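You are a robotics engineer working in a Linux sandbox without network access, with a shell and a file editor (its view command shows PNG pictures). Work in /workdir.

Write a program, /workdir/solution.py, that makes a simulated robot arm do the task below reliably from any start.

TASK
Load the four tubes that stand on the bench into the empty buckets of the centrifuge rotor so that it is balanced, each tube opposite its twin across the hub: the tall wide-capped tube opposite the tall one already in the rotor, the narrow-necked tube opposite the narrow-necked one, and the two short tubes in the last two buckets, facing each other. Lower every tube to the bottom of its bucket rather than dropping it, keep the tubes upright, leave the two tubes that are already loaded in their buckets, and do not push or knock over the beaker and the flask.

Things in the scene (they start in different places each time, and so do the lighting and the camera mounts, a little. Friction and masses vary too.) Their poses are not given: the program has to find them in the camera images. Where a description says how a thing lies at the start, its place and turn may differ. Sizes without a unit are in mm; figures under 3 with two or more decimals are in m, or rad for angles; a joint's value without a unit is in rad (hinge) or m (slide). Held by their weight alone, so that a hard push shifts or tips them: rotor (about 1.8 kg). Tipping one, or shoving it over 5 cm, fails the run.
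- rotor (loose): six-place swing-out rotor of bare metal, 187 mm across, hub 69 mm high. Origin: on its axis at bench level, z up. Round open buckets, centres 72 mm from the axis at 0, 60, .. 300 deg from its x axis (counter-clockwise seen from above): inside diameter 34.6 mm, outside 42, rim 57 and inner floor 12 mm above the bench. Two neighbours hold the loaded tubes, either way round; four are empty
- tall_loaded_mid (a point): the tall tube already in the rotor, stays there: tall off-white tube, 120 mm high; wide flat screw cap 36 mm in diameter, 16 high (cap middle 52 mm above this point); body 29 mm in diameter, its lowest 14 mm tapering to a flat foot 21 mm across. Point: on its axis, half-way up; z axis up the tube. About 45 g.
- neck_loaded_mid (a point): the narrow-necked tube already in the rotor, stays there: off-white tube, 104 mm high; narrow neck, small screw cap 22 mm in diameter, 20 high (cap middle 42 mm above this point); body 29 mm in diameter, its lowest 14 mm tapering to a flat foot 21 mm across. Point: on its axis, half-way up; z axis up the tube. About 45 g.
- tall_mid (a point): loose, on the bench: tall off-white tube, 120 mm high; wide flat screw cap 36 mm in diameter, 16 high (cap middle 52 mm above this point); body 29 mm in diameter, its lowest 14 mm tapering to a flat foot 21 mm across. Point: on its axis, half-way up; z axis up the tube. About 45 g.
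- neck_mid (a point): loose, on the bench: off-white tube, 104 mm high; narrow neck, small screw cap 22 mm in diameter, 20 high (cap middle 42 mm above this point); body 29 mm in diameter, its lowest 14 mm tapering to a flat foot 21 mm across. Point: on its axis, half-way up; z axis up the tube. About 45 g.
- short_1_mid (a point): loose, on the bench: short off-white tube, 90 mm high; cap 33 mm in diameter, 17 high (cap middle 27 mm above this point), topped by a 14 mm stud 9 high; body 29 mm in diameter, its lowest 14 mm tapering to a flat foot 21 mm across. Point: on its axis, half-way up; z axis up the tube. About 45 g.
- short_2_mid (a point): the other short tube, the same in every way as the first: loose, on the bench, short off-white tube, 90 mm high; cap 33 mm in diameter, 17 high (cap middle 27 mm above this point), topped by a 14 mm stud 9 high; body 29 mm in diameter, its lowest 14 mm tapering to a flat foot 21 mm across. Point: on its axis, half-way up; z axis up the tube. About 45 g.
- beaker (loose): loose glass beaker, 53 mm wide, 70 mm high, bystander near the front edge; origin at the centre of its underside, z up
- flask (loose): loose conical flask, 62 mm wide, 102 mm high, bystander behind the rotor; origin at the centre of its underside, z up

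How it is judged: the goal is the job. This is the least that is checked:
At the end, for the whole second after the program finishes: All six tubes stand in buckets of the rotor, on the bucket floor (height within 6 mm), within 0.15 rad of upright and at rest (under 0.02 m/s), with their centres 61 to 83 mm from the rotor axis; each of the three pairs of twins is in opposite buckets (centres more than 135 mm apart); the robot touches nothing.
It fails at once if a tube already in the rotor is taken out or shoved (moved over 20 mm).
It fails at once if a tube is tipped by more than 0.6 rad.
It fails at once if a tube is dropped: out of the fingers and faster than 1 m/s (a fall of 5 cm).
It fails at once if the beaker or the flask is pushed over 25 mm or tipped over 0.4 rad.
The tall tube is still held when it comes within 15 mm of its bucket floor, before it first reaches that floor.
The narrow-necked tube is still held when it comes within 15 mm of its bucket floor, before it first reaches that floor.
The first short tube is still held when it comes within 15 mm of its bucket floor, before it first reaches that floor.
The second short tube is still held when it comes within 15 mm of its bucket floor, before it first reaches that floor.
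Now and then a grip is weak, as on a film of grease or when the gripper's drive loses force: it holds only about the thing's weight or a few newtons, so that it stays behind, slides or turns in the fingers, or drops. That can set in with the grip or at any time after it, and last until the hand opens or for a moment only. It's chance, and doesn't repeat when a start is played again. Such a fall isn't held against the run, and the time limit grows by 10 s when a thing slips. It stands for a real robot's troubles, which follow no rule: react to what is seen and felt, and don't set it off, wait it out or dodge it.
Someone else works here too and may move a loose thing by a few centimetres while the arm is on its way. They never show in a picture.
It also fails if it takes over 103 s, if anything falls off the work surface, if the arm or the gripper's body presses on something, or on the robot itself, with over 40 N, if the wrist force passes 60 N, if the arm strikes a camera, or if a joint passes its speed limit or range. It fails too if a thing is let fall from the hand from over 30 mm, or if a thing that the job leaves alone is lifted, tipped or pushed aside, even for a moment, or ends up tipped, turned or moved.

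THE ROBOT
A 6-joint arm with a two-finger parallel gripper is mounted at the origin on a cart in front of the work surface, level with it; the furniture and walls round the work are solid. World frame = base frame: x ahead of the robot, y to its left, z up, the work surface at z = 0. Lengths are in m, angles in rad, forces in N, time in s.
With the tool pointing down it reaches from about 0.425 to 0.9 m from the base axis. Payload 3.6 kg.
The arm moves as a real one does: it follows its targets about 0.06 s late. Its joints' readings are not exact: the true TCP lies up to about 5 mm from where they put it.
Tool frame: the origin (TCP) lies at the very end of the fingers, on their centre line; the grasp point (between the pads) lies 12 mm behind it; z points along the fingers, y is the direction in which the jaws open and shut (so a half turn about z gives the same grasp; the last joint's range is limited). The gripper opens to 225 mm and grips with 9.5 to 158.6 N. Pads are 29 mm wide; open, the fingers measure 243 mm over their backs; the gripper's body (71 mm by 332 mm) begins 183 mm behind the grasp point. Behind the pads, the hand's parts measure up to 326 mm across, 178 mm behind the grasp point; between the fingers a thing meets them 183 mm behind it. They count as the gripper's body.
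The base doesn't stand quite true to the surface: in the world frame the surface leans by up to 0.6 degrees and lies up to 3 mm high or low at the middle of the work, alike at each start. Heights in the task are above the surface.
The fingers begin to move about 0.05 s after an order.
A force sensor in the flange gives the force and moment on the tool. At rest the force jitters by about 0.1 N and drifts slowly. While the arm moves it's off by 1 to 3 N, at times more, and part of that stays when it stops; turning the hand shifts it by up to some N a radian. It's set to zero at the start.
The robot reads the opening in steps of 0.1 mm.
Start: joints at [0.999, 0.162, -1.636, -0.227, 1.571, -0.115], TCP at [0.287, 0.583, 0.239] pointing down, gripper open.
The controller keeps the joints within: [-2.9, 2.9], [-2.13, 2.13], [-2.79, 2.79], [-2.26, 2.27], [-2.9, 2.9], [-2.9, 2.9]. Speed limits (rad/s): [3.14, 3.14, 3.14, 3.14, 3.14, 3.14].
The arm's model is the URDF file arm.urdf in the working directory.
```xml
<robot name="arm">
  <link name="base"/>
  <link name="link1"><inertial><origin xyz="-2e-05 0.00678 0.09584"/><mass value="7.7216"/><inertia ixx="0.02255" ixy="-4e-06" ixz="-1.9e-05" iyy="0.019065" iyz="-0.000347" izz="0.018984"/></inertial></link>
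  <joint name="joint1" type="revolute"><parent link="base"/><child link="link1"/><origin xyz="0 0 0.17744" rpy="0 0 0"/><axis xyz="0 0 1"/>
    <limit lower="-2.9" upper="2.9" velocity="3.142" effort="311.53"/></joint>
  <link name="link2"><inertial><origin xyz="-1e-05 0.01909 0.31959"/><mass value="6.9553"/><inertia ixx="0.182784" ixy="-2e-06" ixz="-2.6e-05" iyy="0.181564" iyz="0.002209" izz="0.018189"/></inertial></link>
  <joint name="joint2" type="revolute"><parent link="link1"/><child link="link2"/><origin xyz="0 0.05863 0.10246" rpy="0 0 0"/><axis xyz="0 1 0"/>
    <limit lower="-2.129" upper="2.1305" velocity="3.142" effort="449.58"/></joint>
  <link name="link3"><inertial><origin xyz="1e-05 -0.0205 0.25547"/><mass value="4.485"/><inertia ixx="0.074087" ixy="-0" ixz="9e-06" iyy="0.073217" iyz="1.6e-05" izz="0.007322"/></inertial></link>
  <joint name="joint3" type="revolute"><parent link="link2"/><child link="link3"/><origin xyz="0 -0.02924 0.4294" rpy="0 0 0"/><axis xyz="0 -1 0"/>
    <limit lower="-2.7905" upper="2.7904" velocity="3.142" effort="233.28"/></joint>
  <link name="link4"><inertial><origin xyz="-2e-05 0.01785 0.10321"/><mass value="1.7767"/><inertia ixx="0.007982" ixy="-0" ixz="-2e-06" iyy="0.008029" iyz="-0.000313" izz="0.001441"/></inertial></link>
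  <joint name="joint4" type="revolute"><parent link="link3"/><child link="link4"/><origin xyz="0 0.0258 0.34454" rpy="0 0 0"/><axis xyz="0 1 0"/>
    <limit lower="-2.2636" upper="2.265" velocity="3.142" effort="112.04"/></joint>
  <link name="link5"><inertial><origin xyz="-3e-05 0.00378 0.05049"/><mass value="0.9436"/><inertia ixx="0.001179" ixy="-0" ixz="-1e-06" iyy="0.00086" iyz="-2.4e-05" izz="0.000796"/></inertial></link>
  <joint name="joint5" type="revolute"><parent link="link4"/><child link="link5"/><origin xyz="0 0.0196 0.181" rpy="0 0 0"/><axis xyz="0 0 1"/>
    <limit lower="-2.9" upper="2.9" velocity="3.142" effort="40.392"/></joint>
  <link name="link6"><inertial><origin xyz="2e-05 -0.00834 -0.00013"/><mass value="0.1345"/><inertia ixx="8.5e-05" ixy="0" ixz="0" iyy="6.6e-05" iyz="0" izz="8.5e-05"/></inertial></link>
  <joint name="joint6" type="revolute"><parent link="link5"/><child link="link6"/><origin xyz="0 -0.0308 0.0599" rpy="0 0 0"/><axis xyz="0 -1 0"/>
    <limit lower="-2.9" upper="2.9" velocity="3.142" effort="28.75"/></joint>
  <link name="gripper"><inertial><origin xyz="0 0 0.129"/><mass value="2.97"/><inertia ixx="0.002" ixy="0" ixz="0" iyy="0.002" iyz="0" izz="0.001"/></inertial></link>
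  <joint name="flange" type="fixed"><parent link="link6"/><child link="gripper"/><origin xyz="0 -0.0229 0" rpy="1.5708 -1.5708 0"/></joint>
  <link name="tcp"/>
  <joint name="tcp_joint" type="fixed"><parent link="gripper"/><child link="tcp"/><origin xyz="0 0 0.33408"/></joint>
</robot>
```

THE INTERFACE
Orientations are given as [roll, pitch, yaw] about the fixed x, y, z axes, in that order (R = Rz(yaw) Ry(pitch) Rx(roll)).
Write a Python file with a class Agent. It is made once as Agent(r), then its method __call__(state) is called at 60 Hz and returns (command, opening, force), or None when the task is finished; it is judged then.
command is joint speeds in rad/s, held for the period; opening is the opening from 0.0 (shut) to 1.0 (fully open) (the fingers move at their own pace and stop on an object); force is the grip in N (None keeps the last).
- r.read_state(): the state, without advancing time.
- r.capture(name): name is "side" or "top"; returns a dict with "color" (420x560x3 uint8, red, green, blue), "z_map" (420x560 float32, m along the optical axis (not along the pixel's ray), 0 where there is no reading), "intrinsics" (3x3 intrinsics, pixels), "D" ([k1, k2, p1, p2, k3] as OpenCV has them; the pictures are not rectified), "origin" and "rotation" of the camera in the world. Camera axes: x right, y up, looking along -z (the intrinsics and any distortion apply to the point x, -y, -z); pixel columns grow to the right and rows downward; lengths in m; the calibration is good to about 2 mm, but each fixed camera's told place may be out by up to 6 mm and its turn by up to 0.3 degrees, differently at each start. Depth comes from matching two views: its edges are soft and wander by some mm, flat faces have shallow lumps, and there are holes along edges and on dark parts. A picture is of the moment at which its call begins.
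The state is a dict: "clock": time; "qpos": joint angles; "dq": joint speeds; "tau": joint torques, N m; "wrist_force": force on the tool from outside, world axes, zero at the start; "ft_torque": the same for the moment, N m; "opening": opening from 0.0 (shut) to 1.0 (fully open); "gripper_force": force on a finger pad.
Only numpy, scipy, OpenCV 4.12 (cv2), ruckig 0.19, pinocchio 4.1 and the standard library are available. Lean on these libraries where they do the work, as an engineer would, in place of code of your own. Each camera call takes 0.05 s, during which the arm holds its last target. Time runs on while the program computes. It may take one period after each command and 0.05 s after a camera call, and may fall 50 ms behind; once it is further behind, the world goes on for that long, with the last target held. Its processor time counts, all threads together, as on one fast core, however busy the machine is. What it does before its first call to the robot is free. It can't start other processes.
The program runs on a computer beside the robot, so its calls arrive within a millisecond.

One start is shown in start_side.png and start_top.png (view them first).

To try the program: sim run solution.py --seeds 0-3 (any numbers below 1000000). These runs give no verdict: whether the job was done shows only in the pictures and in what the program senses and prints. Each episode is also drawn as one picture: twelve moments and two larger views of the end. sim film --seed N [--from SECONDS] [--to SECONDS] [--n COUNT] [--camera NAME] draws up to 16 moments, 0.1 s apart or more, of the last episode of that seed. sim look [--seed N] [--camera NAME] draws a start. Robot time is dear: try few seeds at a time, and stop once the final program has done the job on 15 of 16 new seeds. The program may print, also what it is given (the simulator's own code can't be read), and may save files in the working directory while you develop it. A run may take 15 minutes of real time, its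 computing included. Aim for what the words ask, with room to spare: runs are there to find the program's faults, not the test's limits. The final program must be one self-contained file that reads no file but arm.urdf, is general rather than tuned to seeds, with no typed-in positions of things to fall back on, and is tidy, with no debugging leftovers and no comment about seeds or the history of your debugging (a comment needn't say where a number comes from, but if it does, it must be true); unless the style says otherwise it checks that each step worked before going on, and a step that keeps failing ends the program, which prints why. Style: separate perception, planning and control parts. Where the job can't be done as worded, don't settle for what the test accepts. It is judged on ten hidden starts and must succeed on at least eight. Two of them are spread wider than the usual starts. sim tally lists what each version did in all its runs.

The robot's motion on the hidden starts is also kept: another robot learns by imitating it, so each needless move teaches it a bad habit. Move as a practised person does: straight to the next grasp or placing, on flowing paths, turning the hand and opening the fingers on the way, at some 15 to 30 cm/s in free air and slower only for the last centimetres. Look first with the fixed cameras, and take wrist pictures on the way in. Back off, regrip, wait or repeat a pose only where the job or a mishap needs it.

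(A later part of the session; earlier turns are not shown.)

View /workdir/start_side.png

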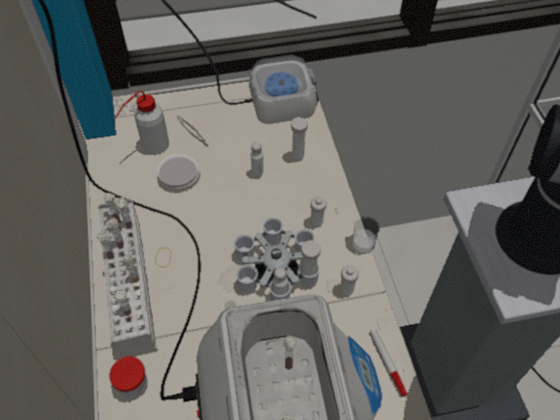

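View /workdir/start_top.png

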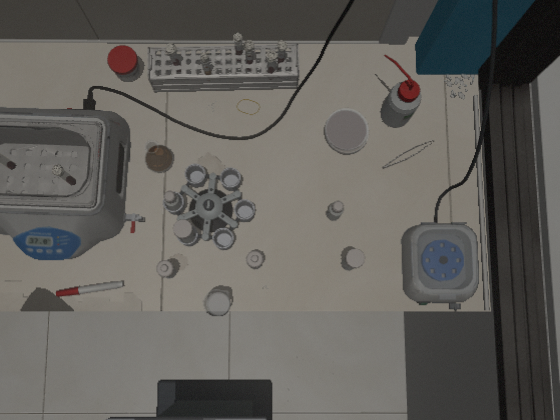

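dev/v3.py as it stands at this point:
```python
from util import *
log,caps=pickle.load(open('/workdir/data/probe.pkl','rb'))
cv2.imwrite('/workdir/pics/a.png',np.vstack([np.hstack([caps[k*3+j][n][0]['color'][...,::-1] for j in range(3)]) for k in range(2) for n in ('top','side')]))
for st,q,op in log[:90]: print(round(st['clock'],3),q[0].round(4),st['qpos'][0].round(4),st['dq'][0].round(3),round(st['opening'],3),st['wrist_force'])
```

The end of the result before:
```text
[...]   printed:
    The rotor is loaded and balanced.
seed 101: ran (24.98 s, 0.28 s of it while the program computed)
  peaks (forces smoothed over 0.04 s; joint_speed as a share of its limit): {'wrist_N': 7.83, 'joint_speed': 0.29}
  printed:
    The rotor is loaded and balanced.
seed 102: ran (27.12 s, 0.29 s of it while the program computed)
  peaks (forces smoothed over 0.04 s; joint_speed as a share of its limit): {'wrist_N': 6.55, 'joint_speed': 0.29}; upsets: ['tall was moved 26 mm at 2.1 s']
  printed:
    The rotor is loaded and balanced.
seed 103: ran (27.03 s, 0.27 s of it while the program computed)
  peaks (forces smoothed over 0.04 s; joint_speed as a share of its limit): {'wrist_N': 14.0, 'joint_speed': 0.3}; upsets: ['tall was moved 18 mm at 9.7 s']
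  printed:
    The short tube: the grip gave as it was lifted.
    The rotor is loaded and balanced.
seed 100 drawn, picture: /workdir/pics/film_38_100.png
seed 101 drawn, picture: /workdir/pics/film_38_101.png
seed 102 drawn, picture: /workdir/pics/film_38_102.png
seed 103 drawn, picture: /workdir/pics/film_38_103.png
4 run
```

```bash
cd /workdir && cat > dev/ends.py <<'E'
import sys,glob,cv2,numpy as np
ims=[]
for s in sys.argv[1:]:
    f=max(glob.glob(f'/workdir/pics/film_*_{s}.png'),key=lambda p:int(p.split('_')[1]))
    im=cv2.imread(f)[675:]
    a=np.vstack([im[110:370,110:410],im[150:410,750:1050]])
    a=cv2.resize(a,None,fx=1.6,fy=1.6,interpolation=cv2.INTER_CUBIC)
    cv2.putText(a,s,(5,25),0,0.9,(0,0,255),2);ims.append(a)
cv2.imwrite('/workdir/pics/a.png',np.hstack(ims))
E
python3 dev/ends.py 100 101 102 103
```

View /workdir/pics/a.png

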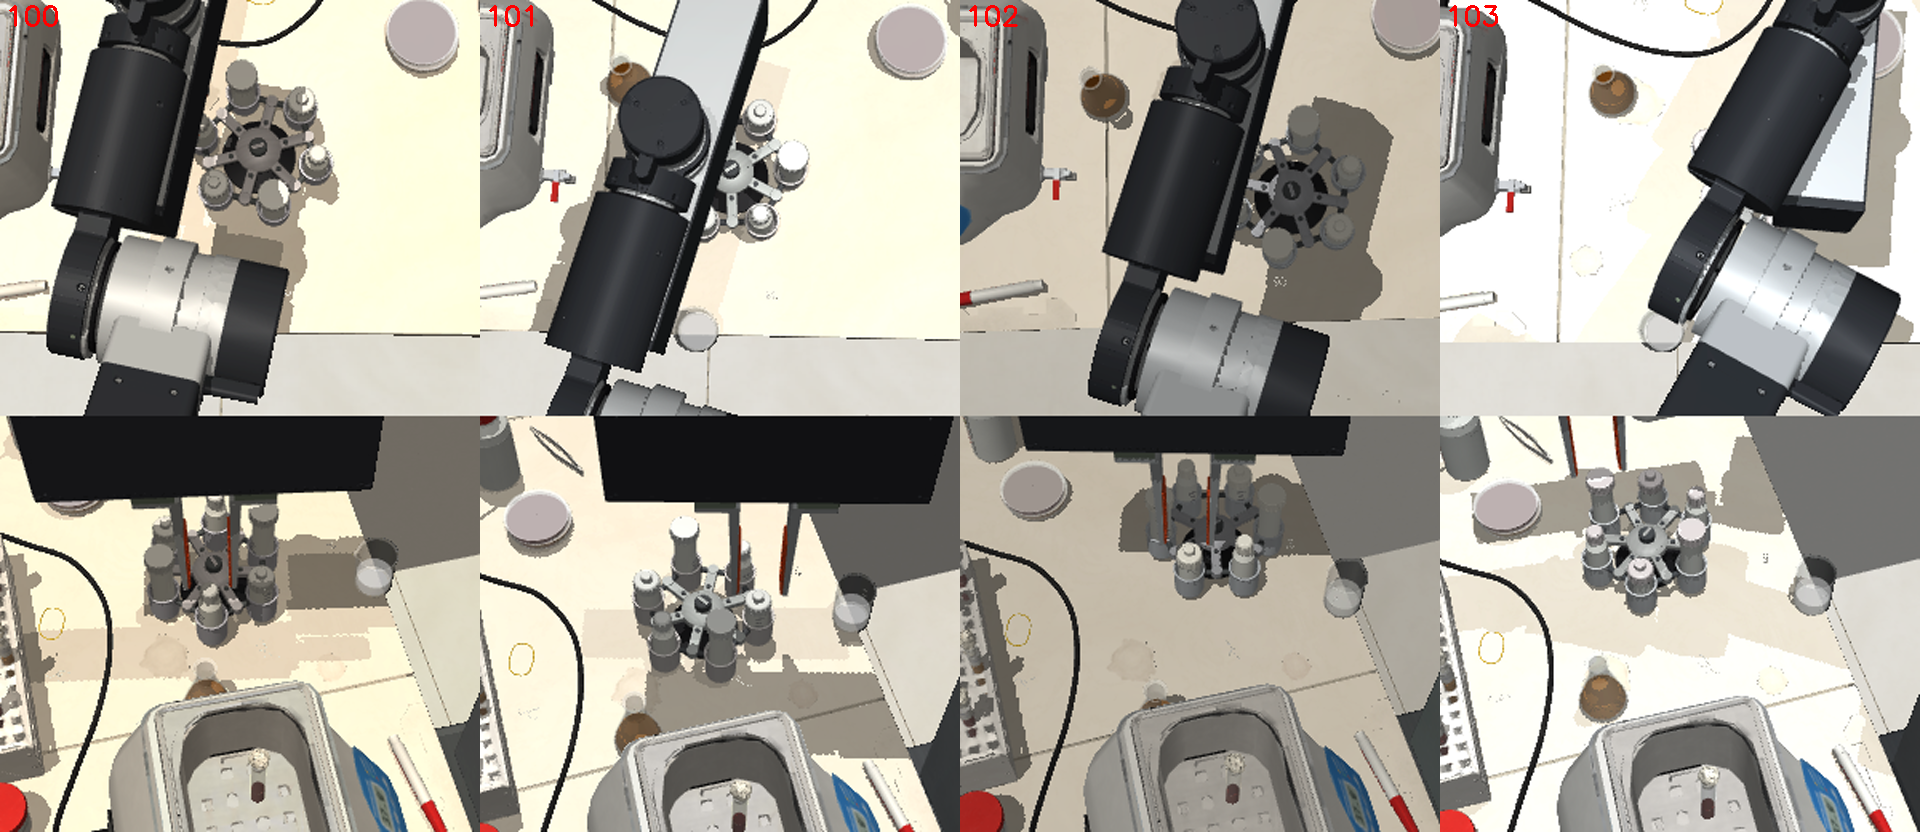

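```bash
cd /workdir && sim run solution.py --seeds 104-107 && python3 dev/ends.py 104 105 106 107
```

View /workdir/pics/a.png

```text
seed 104: ran (27.33 s, 0.33 s of it while the program computed)
  peaks (forces smoothed over 0.04 s; joint_speed as a share of its limit): {'wrist_N': 6.47, 'joint_speed': 0.29}
  printed:
    The rotor is loaded and balanced.
seed 105: ran (25.75 s, 0.3 s of it while the program computed)
  peaks (forces smoothed over 0.04 s; joint_speed as a share of its limit): {'wrist_N': 7.91, 'joint_speed': 0.31}; upsets: ['tall was moved 29 mm at 8.9 s']
  printed:
    The rotor is loaded and balanced.
seed 106: ran (25.89 s, 0.24 s of it while the program computed)
  peaks (forces smoothed over 0.04 s; joint_speed as a share of its limit): {'wrist_N': 8.75, 'joint_speed': 0.28}
  printed:
    The rotor is loaded and balanced.
seed 107: ran (26.75 s, 0.23 s of it while the program computed)
  peaks (forces smoothed over 0.04 s; joint_speed as a share of its limit): {'wrist_N': 7.11, 'joint_speed': 0.3}
  printed:
    The rotor is loaded and balanced.
seed 104 drawn, picture: /workdir/pics/film_42_104.png
seed 105 drawn, picture: /workdir/pics/film_42_105.png
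seed 106 drawn, picture: /workdir/pics/film_42_106.png
seed 107 drawn, picture: /workdir/pics/film_42_107.png
4 run
```

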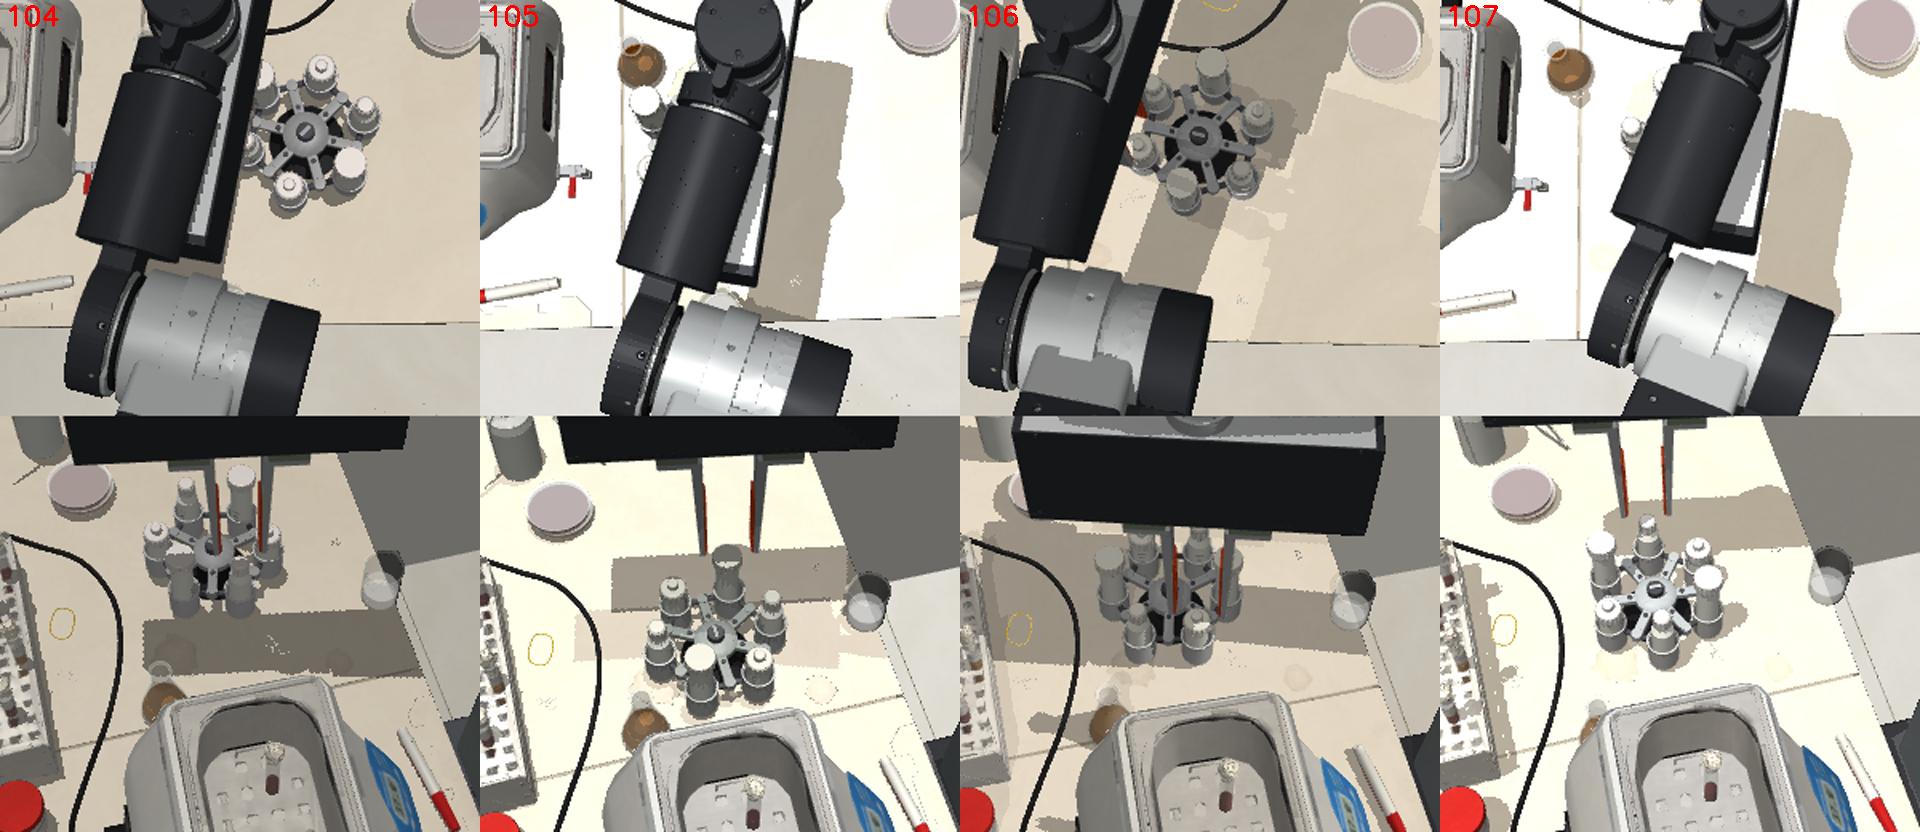

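```bash
cd /workdir && sim run solution.py --seeds 108-111 && python3 dev/ends.py 108 109 110 111
```

View /workdir/pics/a.png

```text
seed 108: ran (26.17 s, 0.29 s of it while the program computed)
  peaks (forces smoothed over 0.04 s; joint_speed as a share of its limit): {'wrist_N': 6.78, 'joint_speed': 0.29}; upsets: ['tall was moved 27 mm at 6.4 s']
  printed:
    The rotor is loaded and balanced.
seed 109: ran (26.41 s, 0.29 s of it while the program computed)
  peaks (forces smoothed over 0.04 s; joint_speed as a share of its limit): {'wrist_N': 7.74, 'joint_speed': 0.29}
  printed:
    The short tube: the grip gave as it was lifted.
    The rotor is loaded and balanced.
seed 110: ran (24.54 s, 0.29 s of it while the program computed)
  peaks (forces smoothed over 0.04 s; joint_speed as a share of its limit): {'wrist_N': 6.81, 'joint_speed': 0.29}
  printed:
    The rotor is loaded and balanced.
seed 111: ran (26.03 s, 0.23 s of it while the program computed)
  peaks (forces smoothed over 0.04 s; joint_speed as a share of its limit): {'wrist_N': 7.86, 'joint_speed': 0.31}
  printed:
    The rotor is loaded and balanced.
seed 108 drawn, picture: /workdir/pics/film_46_108.png
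seed 109 drawn, picture: /workdir/pics/film_46_109.png
seed 110 drawn, picture: /workdir/pics/film_46_110.png
seed 111 drawn, picture: /workdir/pics/film_46_111.png
4 run
```

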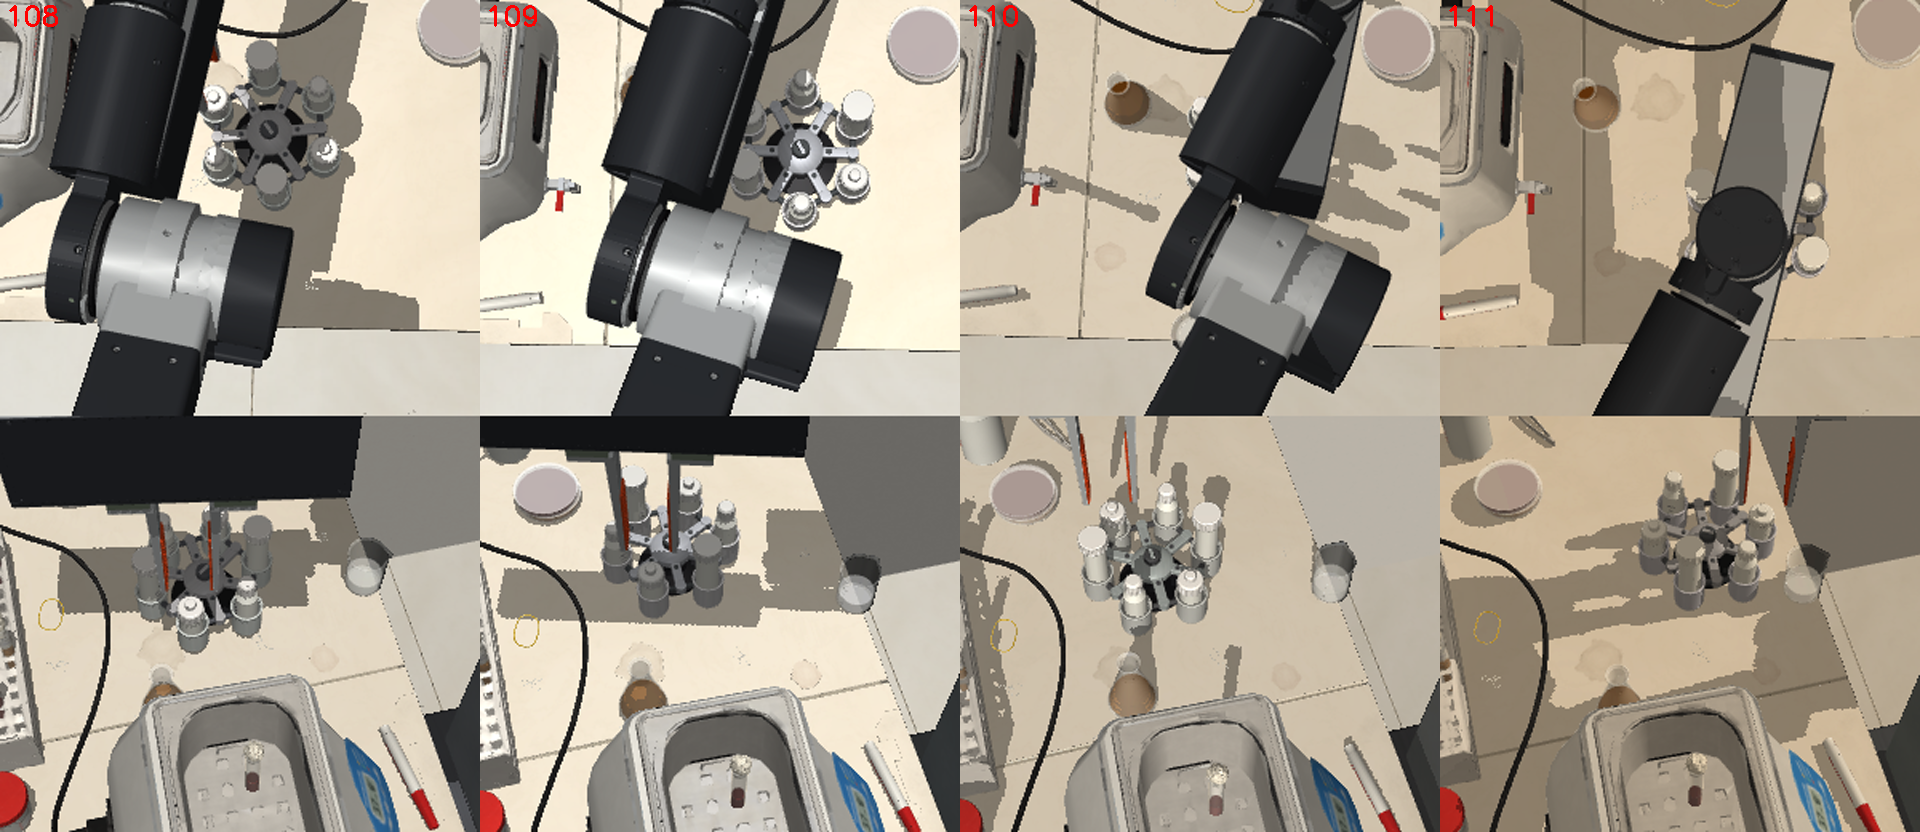

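```bash
cd /workdir && sim run solution.py --seeds 112-115 && python3 dev/ends.py 112 113 114 115; sim tally
```

View /workdir/pics/a.png

```text
seed 112: ran (28.06 s, 0.26 s of it while the program computed)
  peaks (forces smoothed over 0.04 s; joint_speed as a share of its limit): {'wrist_N': 23.95, 'joint_speed': 0.3}
  printed:
    The short tube: the hand met something on its way down.
    The rotor is loaded and balanced.
seed 113: ran (26.46 s, 0.29 s of it while the program computed)
  peaks (forces smoothed over 0.04 s; joint_speed as a share of its limit): {'wrist_N': 6.82, 'joint_speed': 0.29}
  printed:
    The rotor is loaded and balanced.
seed 114: ran (25.45 s, 0.25 s of it while the program computed)
  peaks (forces smoothed over 0.04 s; joint_speed as a share of its limit): {'wrist_N': 7.5, 'joint_speed': 0.3}
  printed:
    The rotor is loaded and balanced.
seed 115: ran (25.12 s, 0.28 s of it while the program computed)
  peaks (forces smoothed over 0.04 s; joint_speed as a share of its limit): {'wrist_N': 7.5, 'joint_speed': 0.3}
  printed:
    The rotor is loaded and balanced.
seed 112 drawn, picture: /workdir/pics/film_50_112.png
seed 113 drawn, picture: /workdir/pics/film_50_113.png
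seed 114 drawn, picture: /workdir/pics/film_50_114.png
seed 115 drawn, picture: /workdir/pics/film_50_115.png
4 run
versions 1-4: 11 runs
version 5, dev/logged.py: 2 runs, on seeds 1-2; peak wrist force 8 N, highest fall 0 mm, largest shift of a thing to be left alone 0 mm
version 6, dev/exp.py: 1 runs, on seeds 1; peak wrist force 8 N, highest fall 30 mm, largest shift of a thing to be left alone 0 mm
version 7, dev/logged.py: 2 runs, on seeds 1-2; peak wrist force 10 N, highest fall 0 mm, largest shift of a thing to be left alone 0 mm
version 8, dev/logged.py: 4 runs, on seeds 4-7; peak wrist force 13 N, highest fall 0 mm, largest shift of a thing to be left alone 0 mm
version 9, dev/exp.py: 1 runs, on seeds 0; peak wrist force 16 N, highest fall 0 mm, largest shift of a thing to be left alone 0 mm
version 10, dev/exp.py: 2 runs, on seeds 5-6; peak wrist force 9 N, highest fall 66 mm, largest shift of a thing to be left alone 6 mm
version 11, dev/exp.py: 2 runs, on seeds 5-6; peak wrist force 14 N, highest fall 66 mm, largest shift of a thing to be left alone 227 mm
version 12, dev/logged.py: 6 runs, on seeds 10-15; peak wrist force 62 N, highest fall 0 mm, largest shift of a thing to be left alone 0 mm
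version 13, dev/logged.py: 1 runs, on seeds 13; peak wrist force 61 N, highest fall 0 mm, largest shift of a thing to be left alone 0 mm
version 14, dev/logged.py: 1 runs, on seeds 13; peak wrist force 7 N, highest fall 0 mm, largest shift of a thing to be left alone 0 mm
version 15, dev/exp.py: 1 runs, on seeds 5; peak wrist force 32 N, highest fall 55 mm, largest shift of a thing to be left alone 1 mm
version 16, solution.py as it stands: 16 runs, on seeds 100-115; peak wrist force 24 N, highest fall 0 mm, largest shift of a thing to be left alone 0 mm
```

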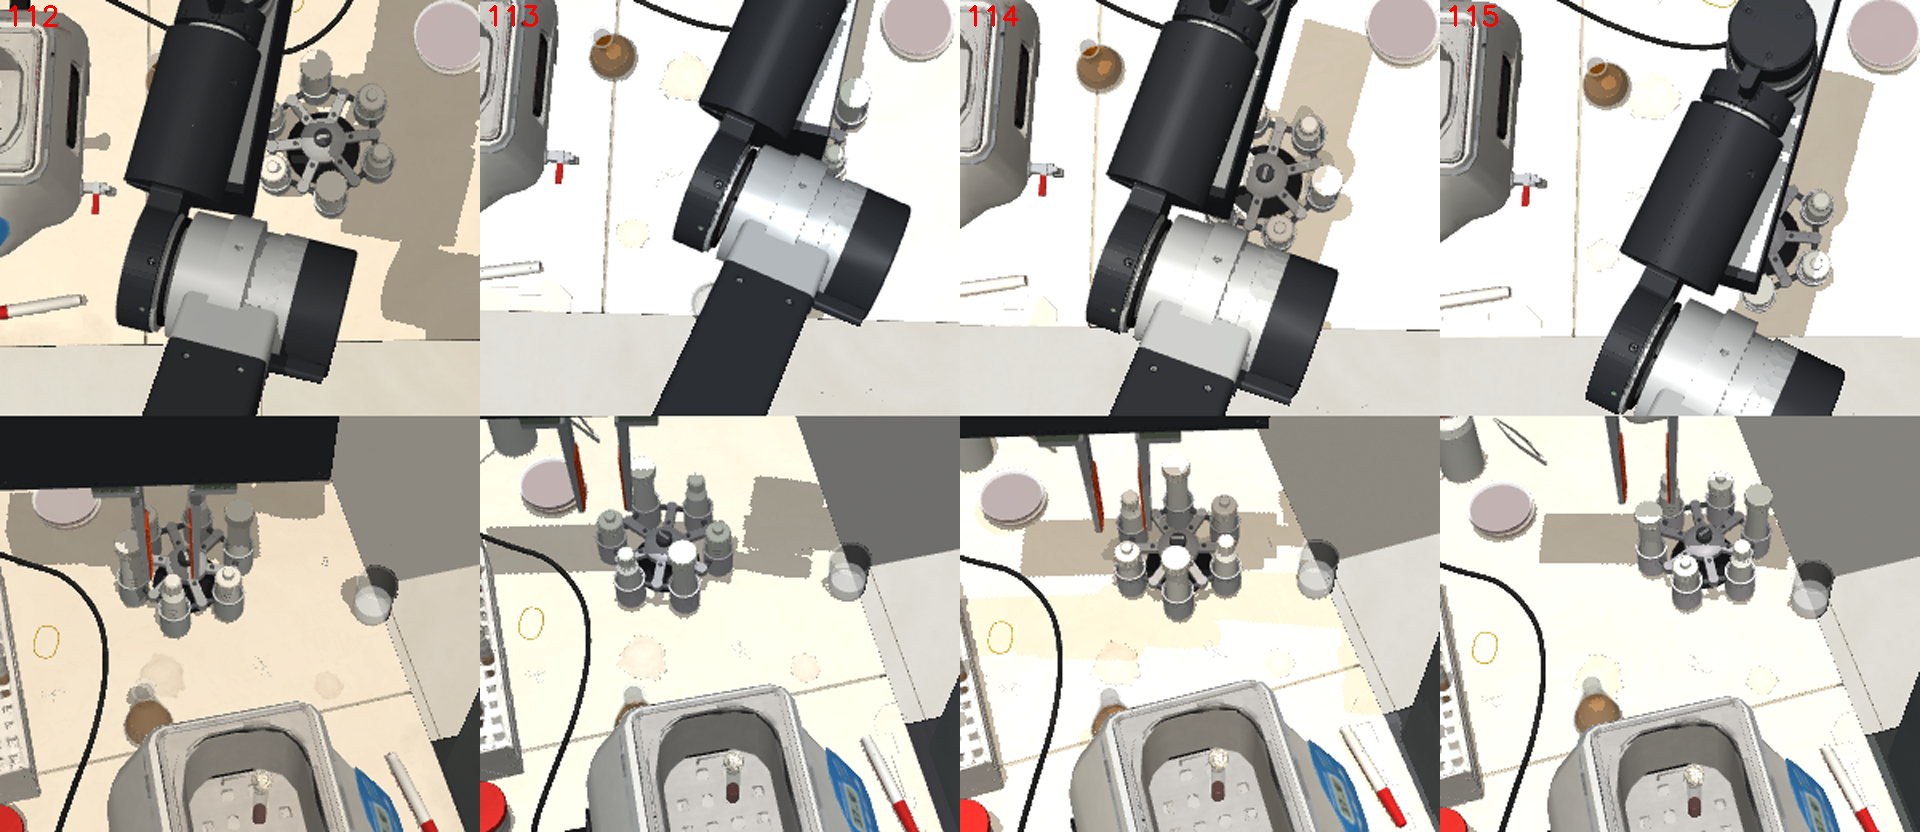

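View /workdir/pics/film_50_112.png

```bash
cd /workdir && sim film --seed 112 --from 2.2 --to 6.7 --n 16 --camera side
```

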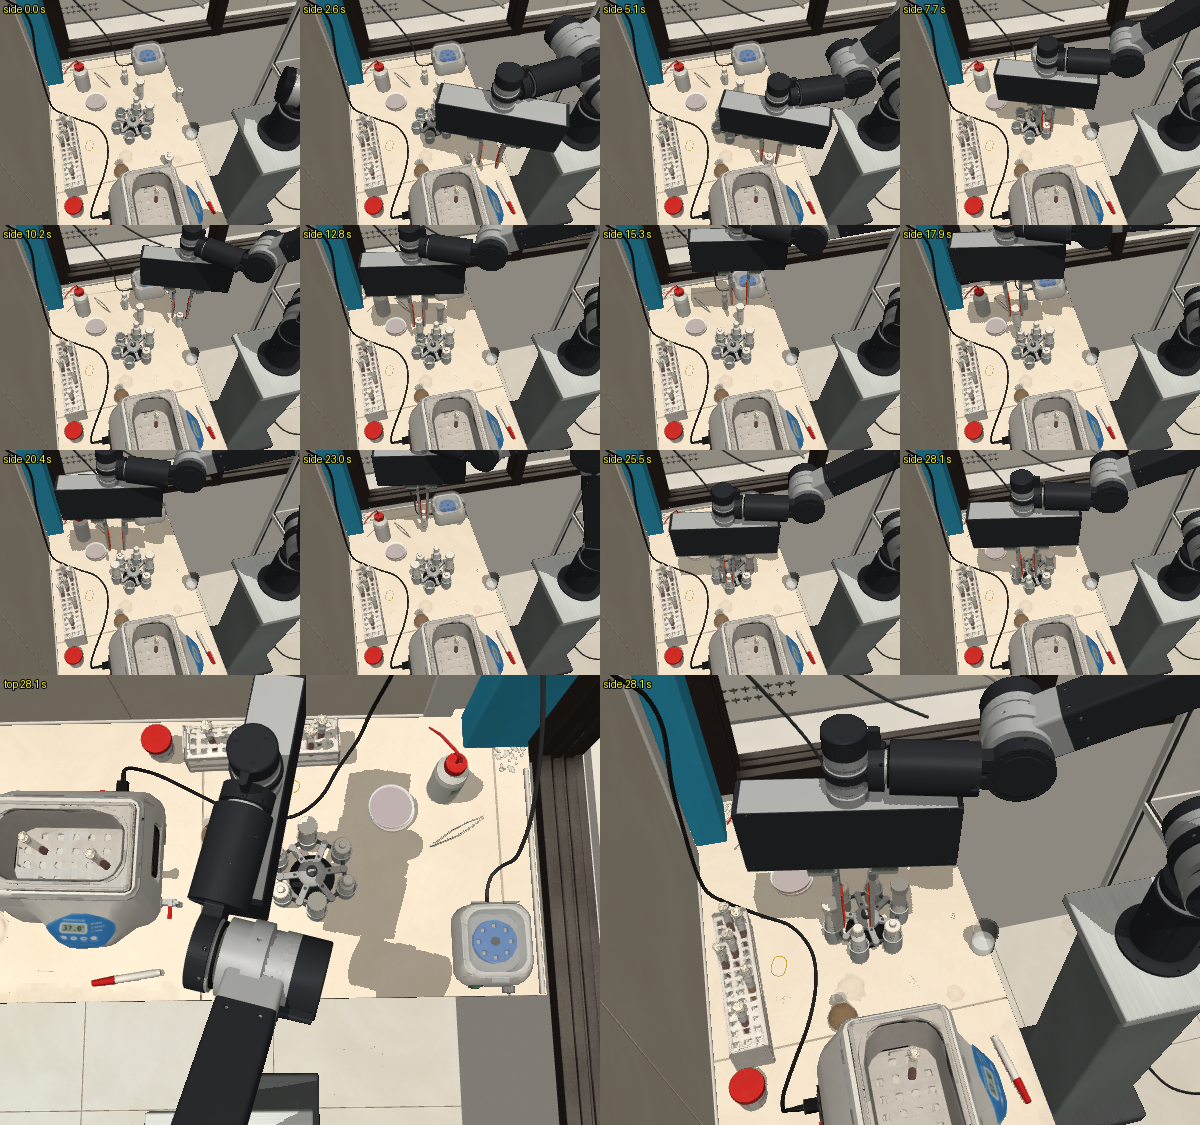

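```text
picture: /workdir/pics/part_2_112.png
```

View /workdir/pics/part_2_112.png

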